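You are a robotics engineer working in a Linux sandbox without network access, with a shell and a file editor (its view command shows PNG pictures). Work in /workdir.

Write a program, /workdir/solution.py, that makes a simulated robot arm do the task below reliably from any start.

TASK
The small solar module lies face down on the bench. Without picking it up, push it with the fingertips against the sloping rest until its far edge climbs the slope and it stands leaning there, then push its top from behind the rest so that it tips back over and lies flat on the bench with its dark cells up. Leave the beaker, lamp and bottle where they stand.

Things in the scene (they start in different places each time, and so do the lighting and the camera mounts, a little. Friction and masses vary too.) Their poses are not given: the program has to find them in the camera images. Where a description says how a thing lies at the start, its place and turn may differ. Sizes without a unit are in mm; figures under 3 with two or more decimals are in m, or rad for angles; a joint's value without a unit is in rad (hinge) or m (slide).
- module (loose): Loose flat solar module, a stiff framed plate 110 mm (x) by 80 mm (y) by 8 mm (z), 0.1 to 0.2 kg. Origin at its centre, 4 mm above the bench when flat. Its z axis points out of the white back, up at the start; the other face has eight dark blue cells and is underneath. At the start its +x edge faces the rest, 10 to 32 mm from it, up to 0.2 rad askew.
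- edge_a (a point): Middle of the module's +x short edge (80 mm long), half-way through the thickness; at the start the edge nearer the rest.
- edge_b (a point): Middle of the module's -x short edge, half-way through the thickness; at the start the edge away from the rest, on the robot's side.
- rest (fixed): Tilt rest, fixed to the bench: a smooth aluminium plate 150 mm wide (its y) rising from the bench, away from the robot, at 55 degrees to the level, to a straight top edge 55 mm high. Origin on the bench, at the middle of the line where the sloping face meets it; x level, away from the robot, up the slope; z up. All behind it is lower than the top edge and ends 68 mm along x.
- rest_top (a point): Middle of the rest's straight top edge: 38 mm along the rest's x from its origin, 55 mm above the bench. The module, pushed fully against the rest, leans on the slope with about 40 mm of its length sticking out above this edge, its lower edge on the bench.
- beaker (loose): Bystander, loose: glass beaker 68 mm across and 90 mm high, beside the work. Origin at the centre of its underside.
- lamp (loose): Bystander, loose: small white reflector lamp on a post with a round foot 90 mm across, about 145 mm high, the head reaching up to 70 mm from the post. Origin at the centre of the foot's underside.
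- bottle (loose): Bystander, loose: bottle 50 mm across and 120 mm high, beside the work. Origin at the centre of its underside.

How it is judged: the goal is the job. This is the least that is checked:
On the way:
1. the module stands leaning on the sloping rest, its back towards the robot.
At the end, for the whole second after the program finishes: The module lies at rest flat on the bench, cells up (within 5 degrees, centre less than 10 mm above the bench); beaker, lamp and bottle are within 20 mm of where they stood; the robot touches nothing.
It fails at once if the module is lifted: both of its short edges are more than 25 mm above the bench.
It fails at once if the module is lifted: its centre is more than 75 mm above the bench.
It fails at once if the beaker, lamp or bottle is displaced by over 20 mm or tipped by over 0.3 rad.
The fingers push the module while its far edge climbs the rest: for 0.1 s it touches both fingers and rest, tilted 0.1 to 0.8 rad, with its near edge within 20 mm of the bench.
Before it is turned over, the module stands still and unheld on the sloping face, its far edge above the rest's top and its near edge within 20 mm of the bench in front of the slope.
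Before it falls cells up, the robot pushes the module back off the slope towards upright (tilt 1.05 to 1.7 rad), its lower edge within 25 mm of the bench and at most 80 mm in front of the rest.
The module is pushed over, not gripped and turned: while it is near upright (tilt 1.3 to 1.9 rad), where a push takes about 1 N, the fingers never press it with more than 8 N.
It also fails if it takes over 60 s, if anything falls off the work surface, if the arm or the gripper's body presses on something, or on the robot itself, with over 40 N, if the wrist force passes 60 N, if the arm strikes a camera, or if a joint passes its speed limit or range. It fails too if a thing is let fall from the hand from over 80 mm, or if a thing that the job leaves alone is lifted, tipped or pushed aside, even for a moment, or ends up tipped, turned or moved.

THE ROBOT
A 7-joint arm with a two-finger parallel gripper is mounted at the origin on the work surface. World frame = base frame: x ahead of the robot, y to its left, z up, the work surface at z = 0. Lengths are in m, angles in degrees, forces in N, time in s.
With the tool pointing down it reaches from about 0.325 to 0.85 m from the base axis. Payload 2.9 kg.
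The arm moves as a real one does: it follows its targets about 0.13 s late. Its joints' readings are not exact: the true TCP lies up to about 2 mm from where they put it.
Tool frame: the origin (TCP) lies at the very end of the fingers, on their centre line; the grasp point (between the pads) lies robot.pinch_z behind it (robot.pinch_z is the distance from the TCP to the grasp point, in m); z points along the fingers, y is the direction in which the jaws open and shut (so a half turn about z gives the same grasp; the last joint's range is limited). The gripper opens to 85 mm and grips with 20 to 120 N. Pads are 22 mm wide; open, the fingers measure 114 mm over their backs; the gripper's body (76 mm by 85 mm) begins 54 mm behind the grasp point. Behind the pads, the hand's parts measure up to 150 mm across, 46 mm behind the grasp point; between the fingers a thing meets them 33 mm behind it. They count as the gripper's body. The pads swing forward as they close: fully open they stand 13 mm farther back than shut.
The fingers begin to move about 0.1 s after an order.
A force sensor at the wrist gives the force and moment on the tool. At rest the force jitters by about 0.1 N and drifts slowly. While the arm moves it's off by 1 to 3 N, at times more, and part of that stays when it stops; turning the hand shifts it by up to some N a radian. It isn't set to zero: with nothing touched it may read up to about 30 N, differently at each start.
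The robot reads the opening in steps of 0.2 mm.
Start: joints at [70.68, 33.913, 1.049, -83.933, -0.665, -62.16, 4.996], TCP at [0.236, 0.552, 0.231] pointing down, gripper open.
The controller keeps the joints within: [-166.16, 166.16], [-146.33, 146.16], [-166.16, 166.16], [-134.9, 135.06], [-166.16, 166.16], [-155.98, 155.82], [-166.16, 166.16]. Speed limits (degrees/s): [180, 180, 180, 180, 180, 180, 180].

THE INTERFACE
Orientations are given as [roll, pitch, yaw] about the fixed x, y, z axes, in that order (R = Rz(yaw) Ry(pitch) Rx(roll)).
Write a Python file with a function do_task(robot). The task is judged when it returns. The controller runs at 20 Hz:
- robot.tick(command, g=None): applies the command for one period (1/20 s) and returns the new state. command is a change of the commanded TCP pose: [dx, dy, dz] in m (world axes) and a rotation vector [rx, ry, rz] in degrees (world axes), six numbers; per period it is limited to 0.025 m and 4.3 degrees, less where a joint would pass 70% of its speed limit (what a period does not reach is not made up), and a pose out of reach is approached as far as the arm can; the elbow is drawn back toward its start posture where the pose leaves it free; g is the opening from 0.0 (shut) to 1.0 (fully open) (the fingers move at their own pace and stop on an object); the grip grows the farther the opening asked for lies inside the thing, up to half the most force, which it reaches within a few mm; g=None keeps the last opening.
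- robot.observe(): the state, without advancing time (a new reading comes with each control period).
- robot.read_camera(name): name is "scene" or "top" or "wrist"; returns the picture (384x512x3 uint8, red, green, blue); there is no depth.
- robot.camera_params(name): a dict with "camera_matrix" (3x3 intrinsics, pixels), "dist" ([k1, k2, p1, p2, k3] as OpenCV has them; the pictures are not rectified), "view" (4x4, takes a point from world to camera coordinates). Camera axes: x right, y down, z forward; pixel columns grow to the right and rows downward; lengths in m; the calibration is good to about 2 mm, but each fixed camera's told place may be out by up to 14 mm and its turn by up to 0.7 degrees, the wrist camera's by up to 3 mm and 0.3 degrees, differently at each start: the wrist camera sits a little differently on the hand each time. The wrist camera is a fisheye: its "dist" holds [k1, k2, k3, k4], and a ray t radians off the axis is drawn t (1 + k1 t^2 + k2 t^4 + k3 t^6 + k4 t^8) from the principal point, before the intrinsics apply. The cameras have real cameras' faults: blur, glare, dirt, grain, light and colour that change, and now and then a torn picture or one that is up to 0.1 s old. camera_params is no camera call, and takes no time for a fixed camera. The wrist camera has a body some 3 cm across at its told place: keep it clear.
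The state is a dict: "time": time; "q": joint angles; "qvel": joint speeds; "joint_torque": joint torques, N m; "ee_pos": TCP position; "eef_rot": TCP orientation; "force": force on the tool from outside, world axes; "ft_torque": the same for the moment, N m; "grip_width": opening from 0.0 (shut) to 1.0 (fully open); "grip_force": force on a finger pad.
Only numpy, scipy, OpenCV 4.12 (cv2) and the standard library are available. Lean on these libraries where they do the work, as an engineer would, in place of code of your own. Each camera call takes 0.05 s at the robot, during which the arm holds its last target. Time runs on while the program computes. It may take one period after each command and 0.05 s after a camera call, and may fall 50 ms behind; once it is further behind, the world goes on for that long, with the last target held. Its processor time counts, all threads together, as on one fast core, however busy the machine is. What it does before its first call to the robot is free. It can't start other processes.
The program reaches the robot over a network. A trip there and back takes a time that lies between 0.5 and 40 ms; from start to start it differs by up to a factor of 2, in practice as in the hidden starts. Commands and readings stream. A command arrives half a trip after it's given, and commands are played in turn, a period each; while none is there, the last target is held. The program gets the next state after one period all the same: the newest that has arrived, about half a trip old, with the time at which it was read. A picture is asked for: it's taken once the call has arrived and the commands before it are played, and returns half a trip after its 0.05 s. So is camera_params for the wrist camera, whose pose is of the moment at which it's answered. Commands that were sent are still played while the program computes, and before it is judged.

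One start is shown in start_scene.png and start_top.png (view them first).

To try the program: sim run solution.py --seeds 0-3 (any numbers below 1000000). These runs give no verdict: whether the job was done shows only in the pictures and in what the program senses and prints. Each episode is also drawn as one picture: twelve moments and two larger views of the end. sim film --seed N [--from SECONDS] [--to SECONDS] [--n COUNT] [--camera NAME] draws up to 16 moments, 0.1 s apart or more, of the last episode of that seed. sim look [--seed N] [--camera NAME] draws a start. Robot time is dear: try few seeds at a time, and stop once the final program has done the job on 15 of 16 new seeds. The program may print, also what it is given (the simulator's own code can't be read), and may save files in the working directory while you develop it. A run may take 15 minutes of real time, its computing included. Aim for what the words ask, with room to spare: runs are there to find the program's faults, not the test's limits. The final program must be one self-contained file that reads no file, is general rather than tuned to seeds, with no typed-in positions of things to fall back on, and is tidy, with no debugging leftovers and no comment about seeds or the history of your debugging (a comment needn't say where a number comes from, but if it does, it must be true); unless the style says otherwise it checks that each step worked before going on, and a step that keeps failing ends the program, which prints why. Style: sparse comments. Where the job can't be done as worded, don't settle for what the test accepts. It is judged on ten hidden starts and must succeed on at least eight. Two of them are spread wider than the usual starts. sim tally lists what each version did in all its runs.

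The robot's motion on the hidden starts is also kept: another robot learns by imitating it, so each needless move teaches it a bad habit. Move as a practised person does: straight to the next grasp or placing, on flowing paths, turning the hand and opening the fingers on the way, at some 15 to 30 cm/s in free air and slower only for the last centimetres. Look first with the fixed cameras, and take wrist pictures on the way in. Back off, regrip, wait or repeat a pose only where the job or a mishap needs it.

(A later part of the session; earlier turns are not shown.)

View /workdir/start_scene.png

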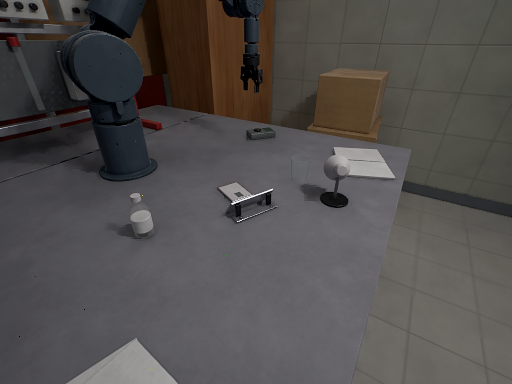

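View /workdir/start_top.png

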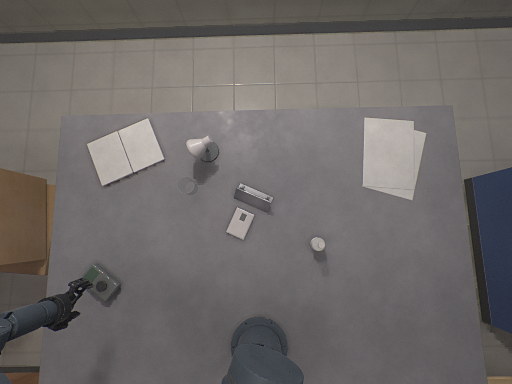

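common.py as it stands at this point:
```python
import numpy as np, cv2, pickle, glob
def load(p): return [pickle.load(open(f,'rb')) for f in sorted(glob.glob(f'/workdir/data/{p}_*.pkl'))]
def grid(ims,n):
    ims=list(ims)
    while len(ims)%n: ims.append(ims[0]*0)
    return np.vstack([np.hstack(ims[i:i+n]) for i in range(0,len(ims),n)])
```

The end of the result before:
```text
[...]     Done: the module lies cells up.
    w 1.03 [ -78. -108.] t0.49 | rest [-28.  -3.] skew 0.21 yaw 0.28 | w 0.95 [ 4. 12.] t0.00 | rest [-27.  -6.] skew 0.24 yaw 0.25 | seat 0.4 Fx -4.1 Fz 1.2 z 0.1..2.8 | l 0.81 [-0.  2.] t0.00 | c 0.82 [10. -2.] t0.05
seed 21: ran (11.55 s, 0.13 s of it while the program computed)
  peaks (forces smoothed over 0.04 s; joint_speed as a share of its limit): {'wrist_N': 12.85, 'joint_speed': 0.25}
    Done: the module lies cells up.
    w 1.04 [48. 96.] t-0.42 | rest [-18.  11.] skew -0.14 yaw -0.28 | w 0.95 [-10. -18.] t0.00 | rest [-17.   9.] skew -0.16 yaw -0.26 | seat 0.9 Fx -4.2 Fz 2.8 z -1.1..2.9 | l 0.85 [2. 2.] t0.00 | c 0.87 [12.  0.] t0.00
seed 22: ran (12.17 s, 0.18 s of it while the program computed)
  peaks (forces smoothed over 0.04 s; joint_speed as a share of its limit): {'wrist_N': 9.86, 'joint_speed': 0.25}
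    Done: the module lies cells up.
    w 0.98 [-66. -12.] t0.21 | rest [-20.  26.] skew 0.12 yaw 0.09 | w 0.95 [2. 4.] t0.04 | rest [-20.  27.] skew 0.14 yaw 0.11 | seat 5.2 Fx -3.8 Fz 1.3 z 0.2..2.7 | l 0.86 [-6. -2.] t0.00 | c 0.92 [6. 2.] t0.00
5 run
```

```bash
cd /workdir; cat solution.py wrap.py > dev.py; cat >> dev.py <<'E'
_via=via;_n=[0]
def via(lane,*rows):
    if len(rows)>12 and not _n[0]:
        _n[0]=1; rows=[(x,max(z,.115),v) for x,z,v in rows]
    return _via(lane,*rows)
E
sim run dev.py --seeds 23 | grep -v -e printed -e '  log'; sim film --seed 22 --from 3.8 --to 10.6 --n 16 --camera wrist; sed -n '135,400p' solution.py
```

```text
seed 23: ran (15.94 s, 0.24 s of it while the program computed)
  peaks (forces smoothed over 0.04 s; joint_speed as a share of its limit): {'wrist_N': 10.25, 'joint_speed': 0.27}
    Done: the module lies cells up.
    w 1.01 [-96. -18.] t-0.49 | rest [-17.   8.] skew -0.10 yaw -0.39 | w 0.86 [-6.  4.] t0.00 | rest [-15.   5.] skew -0.12 yaw -0.37 | seat 4.2 Fx -5.5 Fz 1.0 z 0.4..2.7 | l 0.95 [-4.  2.] t0.00 | c 0.10 [38. 32.] t0.40 | c 0.10 [ 26. -14.] t0.25 | c 0.10 [-4. -8.] t0.05 | l 0.95 [0. 0.] t0.00 | c 0.91 [ 8. -2.] t0.00
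seed 23 drawn, picture: /workdir/pics/film_46_23.png
1 run
picture: /workdir/pics/part_1_22.png
    """The rest poses (x, y, yaw) with most contrast across the outline, away from the module's own edges."""
    x, y, z = np.moveaxis(outline, -1, 0)
    px, py, yaw = poses.T[:, :, None, None, None]
    c, s = np.cos(yaw), np.sin(yaw)
    points = np.stack(np.broadcast_arrays(px + c * x - s * y, py + s * x + c * y, z), -1)
    clear = (abs(module.local(points[:, :, 0])[..., :2]) > (LENGTH / 2 + 0.003, WIDTH / 2 + 0.003)).any(-1)
    colours = picture.sample(points)
    steps = (colours[:, :, 0] - colours[:, :, 1]) * clear[..., None]
    contrast = np.sqrt(np.linalg.norm(steps.reshape(len(poses), -1, 4, 3).mean(2), axis=-1)).sum(1)
    return poses[np.argsort(-contrast)[:count]]


def poses_around(pose, xs, ys, turns):
    x, y, turn = (g.ravel() for g in np.meshgrid(xs, ys, turns))
    yaw = pose[2] + turn
    c, s = np.cos(yaw), np.sin(yaw)
    return np.c_[pose[0] + c * x - s * y, pose[1] + s * x + c * y, yaw]


def find_rest(picture, module, outline):
    edge = [*module.world(LENGTH / 2, 0, 0)[:2], module.yaw]
    poses = poses_around(edge, np.arange(0.006, 0.056, 0.002), 0, np.linspace(-0.39, 0.39, 27))
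    poses = np.vstack([poses_around(pose, 0, np.linspace(-0.06, 0.06, 41), 0)
                       for pose in strongest(picture, poses, outline[:-2], module, 16)])
    best, = strongest(picture, poses, outline, module)
    nudges = np.linspace(-0.002, 0.002, 5)
    poses = poses_around(best, nudges, nudges, np.linspace(-0.03, 0.03, 7))
    (x, y, yaw), = strongest(picture, poses, outline, module)
    return Frame([x, y, 0], yaw)


class Arm:
    """Moves the downward-pointing hand through targets (x, y, z, yaw)."""

    def __init__(self, robot):
        self.robot = robot
        self.wrist = dict(robot.camera_params("wrist"))
        self.state = robot.observe()
        self.hand_eye = self.wrist["view"] @ pose_matrix(self.state["ee_pos"], self.state["eef_rot"])
        self.target = np.r_[START_TCP, np.radians(self.state["eef_rot"][2])]
        self.speed = 0.0

    def step(self, target):
        move = target - self.target
        self.state = self.robot.tick([*move[:3], 0, 0, np.degrees(move[3])], OPENING)
        self.target, self.speed = target, np.linalg.norm(move[:3]) / PERIOD

    def course(self, controls, halt=False, accel=0.7):
        """Targets, one a period, along a spline steered by rows of (x, y, z, yaw, speed)."""
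        controls = np.vstack([np.r_[self.target, controls[0][4]], controls])
        k = min(3, len(controls) - 1)
        knots = np.r_[[0] * k, np.linspace(0, 1, len(controls) - k + 1), [1] * k]
        path = BSpline(knots, controls, k)(np.linspace(0, 1, 300))
        ds = np.linalg.norm(np.diff(path[:, :3], axis=0), axis=1) + 1e-9
        gain = 2 * accel * np.r_[0, np.cumsum(ds)]
        v2 = path[:, 4] ** 2
        v2[0] = self.speed ** 2
        if halt:
            v2[-1] = 0
        v2 = np.minimum.accumulate(v2 - gain) + gain
        v2 = np.minimum.accumulate((v2 + gain)[::-1])[::-1] - gain
        v = np.sqrt(np.maximum(v2, 1e-8))
        t = np.r_[0, np.cumsum(2 * ds / (v[1:] + v[:-1]))]
        ticks = np.linspace(0, t[-1], max(round(t[-1] / PERIOD), 1) + 1)[1:]
        return np.stack([np.interp(ticks, t, column) for column in path.T[:4]], 1)

    def glide(self, controls, halt=False):
        for target in self.course(controls, halt):
            self.step(target)

    def pictures(self):
        """Wrist pictures: the first on the move, any further ones at rest."""
        for _ in range(TRIES):
            before = self.state
            image = self.robot.read_camera("wrist")
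            self.state = self.robot.observe()
            # The picture was taken about a period before the newest reading.
            share = PERIOD / max(self.state["time"] - before["time"], PERIOD)
            place = share * before["ee_pos"] + (1 - share) * self.state["ee_pos"]
            view = self.hand_eye @ np.linalg.inv(pose_matrix(place, self.state["eef_rot"]))
            yield Picture(image, dict(self.wrist, view=view), fisheye=True)
            for _ in range(3):
                self.step(self.target)


def via(lane, *rows):
    return [[*lane.world(x, 0.0, z), lane.yaw, speed] for x, z, speed in rows]


def plan_lane(module, rest):
    """The frame at the rest's foot in line with the module, and the x at which the hand comes down."""
    lane = rest.shifted(0.0, rest.local(module.world(-LENGTH / 3, 0, 0))[1], 0.0)
    rear = lane.local(module.world(-LENGTH / 2, np.array([-0.03, 0.03]), 0))[:, 0].min()
    return lane, rear - HALF_PAD - RUN_UP


def survey(robot):
    """Finds the module and the rest anywhere within reach ahead of the robot."""
    params = robot.camera_params("top")
    for _ in range(TRIES):
        picture = Picture(robot.read_camera("top"), params)
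        score, centre, yaw = match(picture, Frame([0.58, 0, THICK]), white_back, (0.26, 0.36),
                                   np.radians(np.arange(-64, 65, 4)), 0.003)
        if score > MIN_MATCH:
            module = Frame(centre, yaw)
            return module, find_rest(picture, module, rest_outline(0.003, with_base=True))
    raise StepFailed("the top camera does not show the module")


def approach(arm, lane, start_x):
    """Crosses above the bystanders and starts down behind the module."""
    above = lane.world(start_x, 0.0, 0.225)
    back = arm.target[:3] - above
    arm.glide([[*(above + 0.12 * back / np.linalg.norm(back)), lane.yaw, 0.3]]
              + via(lane, (start_x, 0.225, 0.3), (start_x, 0.17, 0.2), (start_x, 0.11, 0.13)))


def look_closer(arm, module, rest):
    """Refines both poses from the wrist; two pictures must agree on how the module faces the rest."""
    def facing(module, rest):
        return np.array([rest.local(module.world(LENGTH / 2, 0, 0))[0], module.yaw - rest.yaw])

    earlier = [facing(module, rest)]
    for n, picture in enumerate(arm.pictures(), 1):
        score, centre, turn = match(picture, module, white_back, (0.045 * n, 0.045 * n),
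                                    np.linspace(-0.08, 0.08, 5) * n, 0.002, (0.96, 1.0))
        if score < MIN_MATCH:
            continue
        seen = Frame(centre, module.yaw + turn)
        rest = find_rest(picture, seen, rest_outline(0.002, with_base=False))
        if any((abs(facing(seen, rest) - other) < (0.008, 0.12)).all() for other in earlier):
            return seen, rest
        earlier.append(facing(seen, rest))
    raise StepFailed("the wrist camera does not show the module and the rest clearly")


def push_up(arm, lane, start_x):
    """Pushes the module up the slope; returns the lane moved to where the seat was felt."""
    low, climb_x = PUSH_HEIGHT, -LENGTH - HALF_PAD
    stroke = arm.course([[*arm.target[:2], 0.08, arm.target[3], 0.15]] + via(
        lane, (start_x, 0.04, 0.15), (start_x, 0.012, 0.09), (start_x + 0.004, low, 0.06),
        (start_x + 0.016, low, 0.06), (climb_x, low, 0.06), (climb_x + 0.02, low, 0.06),
        (-0.07, low, 0.11), (SEATED_X - 0.02, low, 0.08), (SEATED_X - 0.004, low, 0.02)))
    # Rising a little as the climb begins keeps the pads from wedging the near edge onto the bench.
    stroke[:, 2] += np.interp(lane.local(stroke[:, :3])[:, 0],
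                              [climb_x - 0.014, climb_x + 0.014, SEATED_X - 0.02], [0, 0.0022, 0])
    creep = stroke[-1] + np.arange(0, 0.016, CREEP * PERIOD)[1:, None] * [*lane.axes[:, 0], 0]
    forces, lift = [], 0.0
    for target in np.vstack([stroke, creep]):
        arm.step(target + [0, 0, lift, 0])
        x, _, z = lane.local(arm.state["ee_pos"])
        forces.append(arm.state["force"] @ lane.axes)
        if z > 0.02:
            unloaded = np.median(forces[-6:], 0)
            continue
        load = forces[-1] - unloaded
        if x > SEATED_X - 0.012 and np.median(forces[-10:], 0)[0] - forces[-1][0] > SEAT_FORCE:
            break
        if np.linalg.norm(load) > JAM_FORCE:
            return lane
        lift = np.clip(lift + (0.0003 if load[2] > DRAG_FORCE else -0.00003), 0, 0.0015)
    return lane.shifted(x - SEATED_X, 0.0, 0.0)


def back_off(arm, lane):
    x = lane.local(arm.state["ee_pos"])[0]
    arm.speed = 0.03
    arm.glide(via(lane, (x - 0.008, 0.004, 0.1), (x - 0.010, 0.03, 0.2), (x + 0.005, 0.075, 0.18)))


def find_leaning(picture, lane):
    """The lane centred on the module if it leans on the slope, otherwise None."""
    centre = Frame(lane.origin, lane.yaw, SLOPE).world(LENGTH / 2, 0, THICK)
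    score, centre, _ = match(picture, Frame(centre, lane.yaw, SLOPE), label, (0.02, 0.03),
                             (0,), 0.002, (0.94, 1.0, 1.06))
    return lane.shifted(0.0, lane.local(centre)[1], 0.0) if score > MIN_MATCH else None


def lies_cells_up(picture, lane):
    score, *_ = match(picture, lane.shifted(-LENGTH / 2 - 0.02, 0.0, THICK), cell_side, (0.04, 0.04),
                      np.linspace(-0.4, 0.4, 17), 0.002)
    return score > MIN_MATCH


def stand_up(arm, lane, start_x):
    for attempt in range(TRIES):
        if attempt:
            arm.glide(via(lane, (-0.06, 0.125, 0.2), (start_x, 0.135, 0.2), (start_x, 0.11, 0.13)))
        seat = push_up(arm, lane, start_x)
        back_off(arm, seat)
        for picture in arm.pictures():
            if leaning := find_leaning(picture, seat):
                return leaning
    raise StepFailed("the module does not stay leaning on the rest")


def tip_over(arm, lane):
    """Reaches over the module and draws its top along the arc about its lower edge, past upright."""
    # The pads rise a little faster than the edge, so their friction cannot kick the foot out.
    arc = [(LENGTH * np.cos(tilt) + HALF_PAD, LENGTH * np.sin(tilt) - overlap, speed)
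           for tilt, overlap, speed in zip(np.radians([55, 62, 72, 84, 96, 106]),
                                           (0.019, 0.017, 0.015, 0.013, 0.011, 0.008),
                                           (0.06, 0.07, 0.09, 0.09, 0.09, 0.10))]
    for _ in range(TRIES):
        arm.glide(via(lane, (0.005, 0.112, 0.2), (0.055, 0.122, 0.2), (0.095, 0.116, 0.17), (0.102, 0.09, 0.13),
                      (0.099, 0.072, 0.08), (0.086, 0.070, 0.06), *arc, (-0.055, 0.112, 0.16), (-0.09, 0.135, 0.18)),
                  halt=True)
        for _ in range(3):
            arm.step(arm.target)
        for picture in arm.pictures():
            if lies_cells_up(picture, lane):
                return
        lane = find_leaning(picture, lane)
        if lane is None:
            raise StepFailed("the module neither lies cells up nor leans on the rest")
    raise StepFailed("the module keeps falling back onto the rest")


def do_task(robot):
    try:
        module, rest = survey(robot)
        arm = Arm(robot)
        approach(arm, *plan_lane(module, rest))
        module, rest = look_closer(arm, module, rest)
        lane = stand_up(arm, *plan_lane(module, rest))
        tip_over(arm, lane)
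        print("Done: the module lies cells up.")
    except StepFailed as reason:
        print(f"Stopped: {reason}.")
```

View /workdir/pics/part_1_22.png

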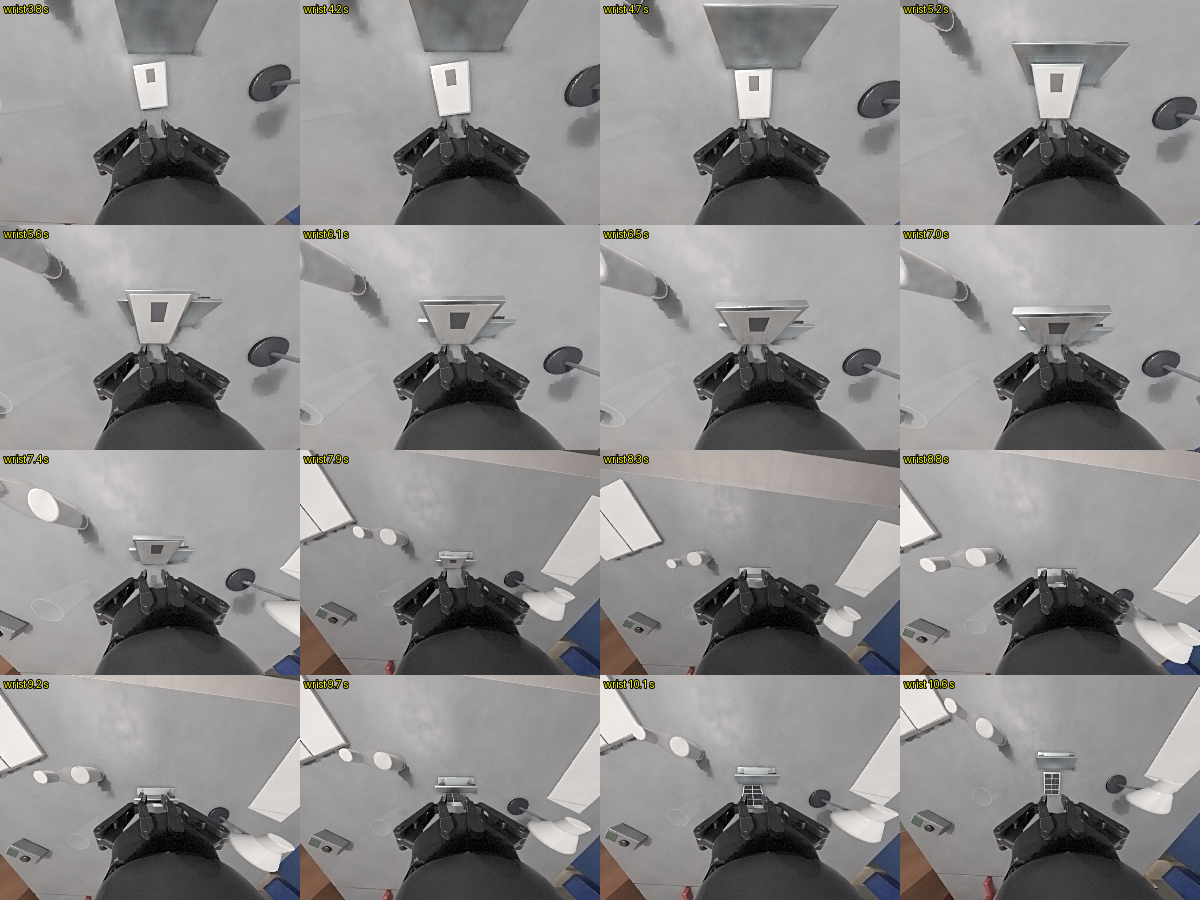

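```bash
cd /workdir; sed -i 's/np.linspace(-0.08, 0.08, 5) \* n, 0.002/np.arange(-2 * n, 2 * n + 1) * 0.04, 0.002/' solution.py; sim run solution.py --seeds 100-107 | grep -v printed
```

```text
seed 100: ran (11.64 s, 0.13 s of it while the program computed)
  peaks (forces smoothed over 0.04 s; joint_speed as a share of its limit): {'wrist_N': 9.02, 'joint_speed': 0.23}
    Done: the module lies cells up.
seed 101: ran (12.33 s, 0.1 s of it while the program computed)
  peaks (forces smoothed over 0.04 s; joint_speed as a share of its limit): {'wrist_N': 8.83, 'joint_speed': 0.23}
    Done: the module lies cells up.
seed 102: ran (12.04 s, 0.17 s of it while the program computed)
  peaks (forces smoothed over 0.04 s; joint_speed as a share of its limit): {'wrist_N': 10.74, 'joint_speed': 0.24}
    Done: the module lies cells up.
seed 103: ran (12.14 s, 0.12 s of it while the program computed)
  peaks (forces smoothed over 0.04 s; joint_speed as a share of its limit): {'wrist_N': 11.06, 'joint_speed': 0.27}
    Done: the module lies cells up.
seed 104: ran (12.08 s, 0.29 s of it while the program computed)
  peaks (forces smoothed over 0.04 s; joint_speed as a share of its limit): {'wrist_N': 10.23, 'joint_speed': 0.25}
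    Done: the module lies cells up.
seed 105: ran (11.62 s, 0.16 s of it while the program computed)
  peaks (forces smoothed over 0.04 s; joint_speed as a share of its limit): {'wrist_N': 9.01, 'joint_speed': 0.21}
    Done: the module lies cells up.
seed 106: ran (12.06 s, 0.14 s of it while the program computed)
  peaks (forces smoothed over 0.04 s; joint_speed as a share of its limit): {'wrist_N': 9.86, 'joint_speed': 0.28}
    Done: the module lies cells up.
seed 107: ran (12.15 s, 0.18 s of it while the program computed)
  peaks (forces smoothed over 0.04 s; joint_speed as a share of its limit): {'wrist_N': 10.36, 'joint_speed': 0.27}
    Done: the module lies cells up.
seed 100 drawn, picture: /workdir/pics/film_54_100.png
seed 101 drawn, picture: /workdir/pics/film_54_101.png
seed 102 drawn, picture: /workdir/pics/film_54_102.png
seed 103 drawn, picture: /workdir/pics/film_54_103.png
seed 104 drawn, picture: /workdir/pics/film_54_104.png
seed 105 drawn, picture: /workdir/pics/film_54_105.png
seed 106 drawn, picture: /workdir/pics/film_54_106.png
seed 107 drawn, picture: /workdir/pics/film_54_107.png
8 run
```

```bash
cd /workdir; sim run solution.py --seeds 108-115 | grep -v -e printed -e drawn; python3 -c "
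from common import *
f=[sorted(glob.glob(f'pics/film_*_{s}.png'))[-1] for s in range(100,116)]
I=[cv2.imread(x) for x in f]
cv2.imwrite('m.png',grid([i[675:1025,75:525] for i in I],4))
cv2.imwrite('m2.png',grid([np.hstack([i[225*(k//4)+40:225*(k//4)+180,300*(k%4)+60:300*(k%4)+260] for k in (0,7,8,11)]) for i in I],2))"; sim tally
```

View /workdir/m.png

View /workdir/m2.png

```text
seed 108: ran (12.0 s, 0.23 s of it while the program computed)
  peaks (forces smoothed over 0.04 s; joint_speed as a share of its limit): {'wrist_N': 9.74, 'joint_speed': 0.23}
    Done: the module lies cells up.
seed 109: ran (11.62 s, 0.23 s of it while the program computed)
  peaks (forces smoothed over 0.04 s; joint_speed as a share of its limit): {'wrist_N': 13.18, 'joint_speed': 0.22}
    Done: the module lies cells up.
seed 110: ran (12.0 s, 0.11 s of it while the program computed)
  peaks (forces smoothed over 0.04 s; joint_speed as a share of its limit): {'wrist_N': 10.67, 'joint_speed': 0.23}
    Done: the module lies cells up.
seed 111: ran (12.2 s, 0.19 s of it while the program computed)
  peaks (forces smoothed over 0.04 s; joint_speed as a share of its limit): {'wrist_N': 9.79, 'joint_speed': 0.24}
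    Done: the module lies cells up.
seed 112: ran (11.59 s, 0.17 s of it while the program computed)
  peaks (forces smoothed over 0.04 s; joint_speed as a share of its limit): {'wrist_N': 9.53, 'joint_speed': 0.21}
    Done: the module lies cells up.
seed 113: ran (12.0 s, 0.18 s of it while the program computed)
  peaks (forces smoothed over 0.04 s; joint_speed as a share of its limit): {'wrist_N': 11.15, 'joint_speed': 0.24}
    Done: the module lies cells up.
seed 114: ran (12.29 s, 0.17 s of it while the program computed)
  peaks (forces smoothed over 0.04 s; joint_speed as a share of its limit): {'wrist_N': 12.95, 'joint_speed': 0.31}
    Done: the module lies cells up.
seed 115: ran (11.77 s, 0.18 s of it while the program computed)
  peaks (forces smoothed over 0.04 s; joint_speed as a share of its limit): {'wrist_N': 12.81, 'joint_speed': 0.23}
    Done: the module lies cells up.
8 run
version 1, probe0.py: 1 runs, on seeds 0; peak wrist force 1 N, highest fall 0 mm, largest shift of a thing to be left alone 0 mm
version 2, probe0.py: 15 runs, on seeds 1-15; peak wrist force 1 N, highest fall 0 mm, largest shift of a thing to be left alone 0 mm
version 3, probe1.py: 2 runs, on seeds 0-1; peak wrist force 39 N, highest fall 0 mm, largest shift of a thing to be left alone 0 mm
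version 4, dev.py: 1 runs, on seeds 0; peak wrist force 12 N, highest fall 18 mm, largest shift of a thing to be left alone 0 mm
version 5, dev.py: 4 runs, on seeds 1-4; peak wrist force 12 N, highest fall 22 mm, largest shift of a thing to be left alone 0 mm
version 6, dev.py: 8 runs, on seeds 5-12; peak wrist force 12 N, highest fall 26 mm, largest shift of a thing to be left alone 0 mm
version 7, dev.py: 8 runs, on seeds 6-7,13-18; peak wrist force 21 N, highest fall 26 mm, largest shift of a thing to be left alone 0 mm
version 8, dev.py: 6 runs, on seeds 14,18-22; peak wrist force 13 N, highest fall 27 mm, largest shift of a thing to be left alone 0 mm
version 9, dev.py: 1 runs, on seeds 23; peak wrist force 10 N, highest fall 17 mm, largest shift of a thing to be left alone 0 mm
version 10, solution.py as it stands: 16 runs, on seeds 100-115; peak wrist force 13 N, highest fall 25 mm, largest shift of a thing to be left alone 0 mm
```

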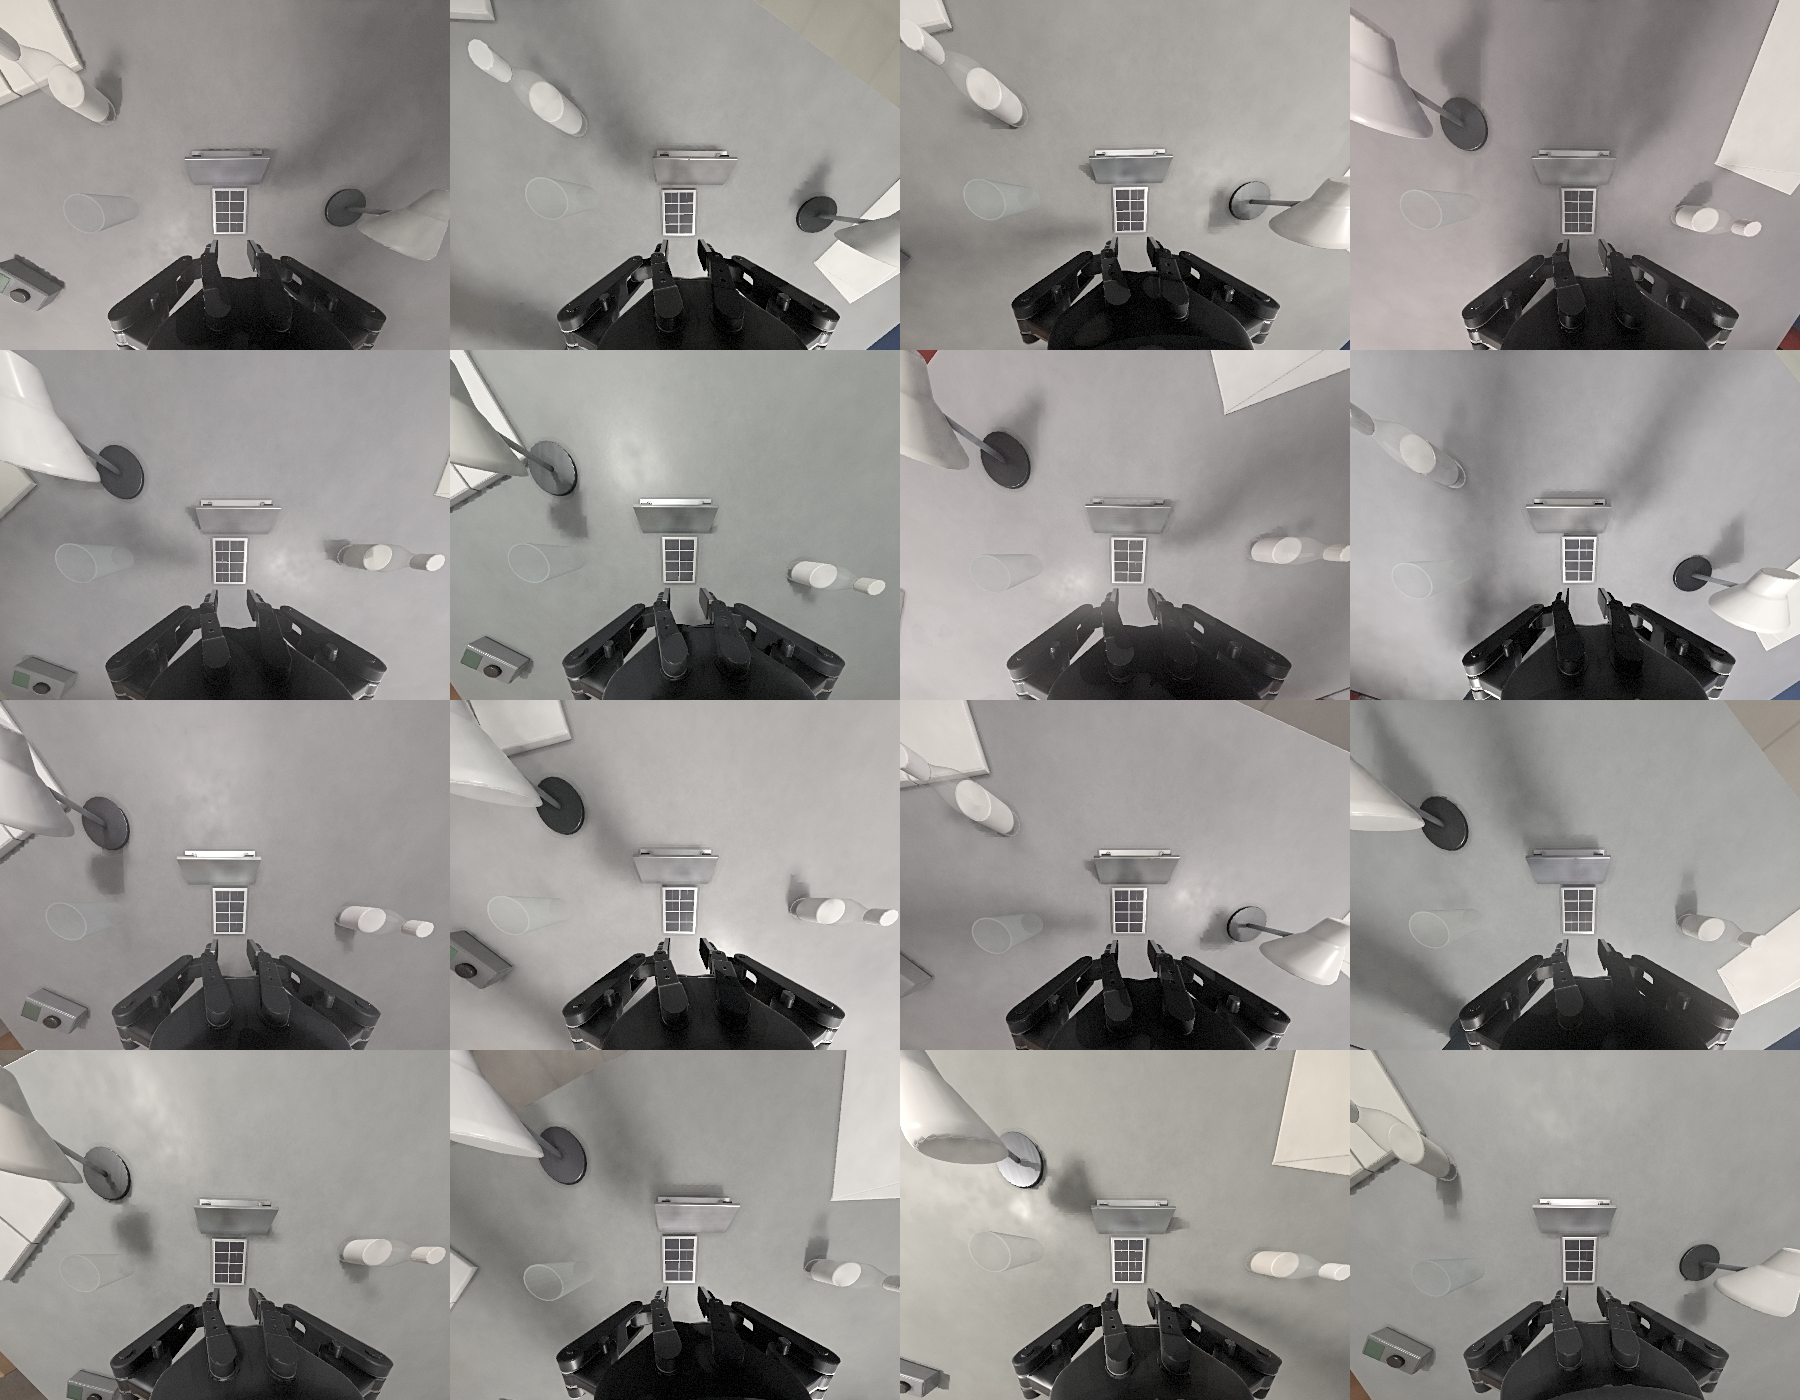

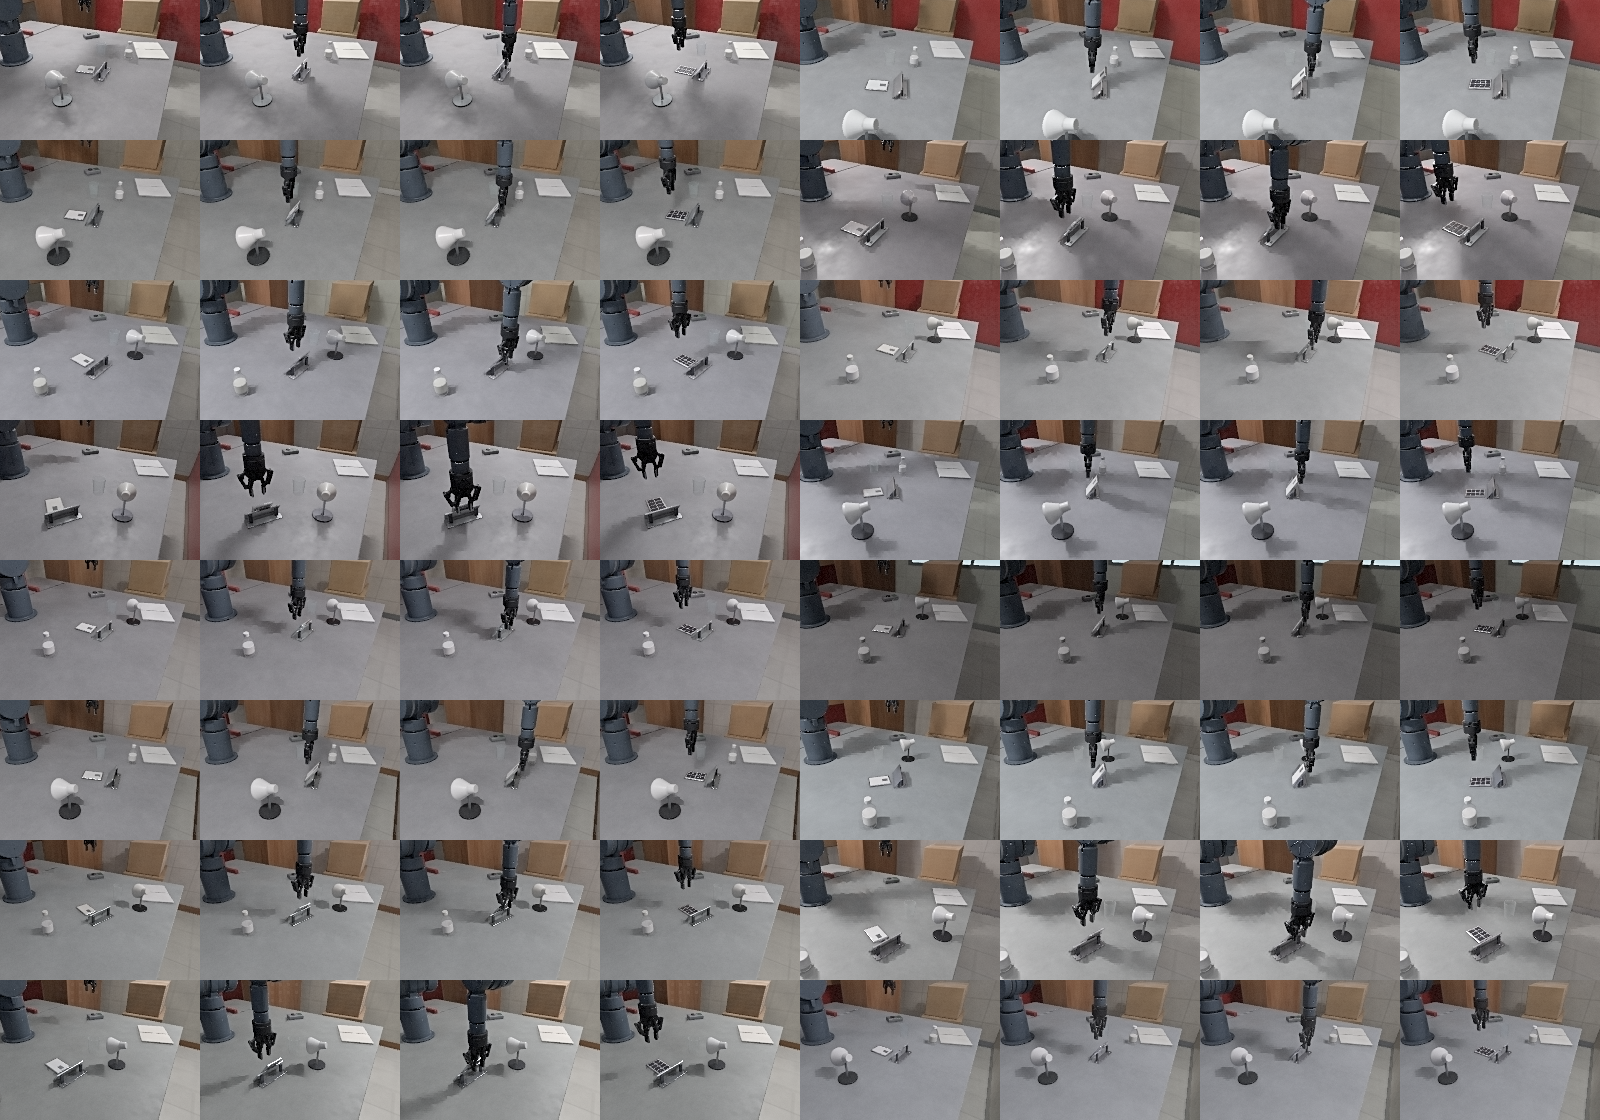

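```bash
cd /workdir; rm -rf data __pycache__ common.py dev.py mot.py vis.py wrap.py show.py probe?.py t?.py m.png m2.png; ls; sim tally | tail -1
```

```text
pics
solution.py
start_scene.png
start_top.png
version 10, solution.py as it stands: 16 runs, on seeds 100-115; peak wrist force 13 N, highest fall 25 mm, largest shift of a thing to be left alone 0 mm
```

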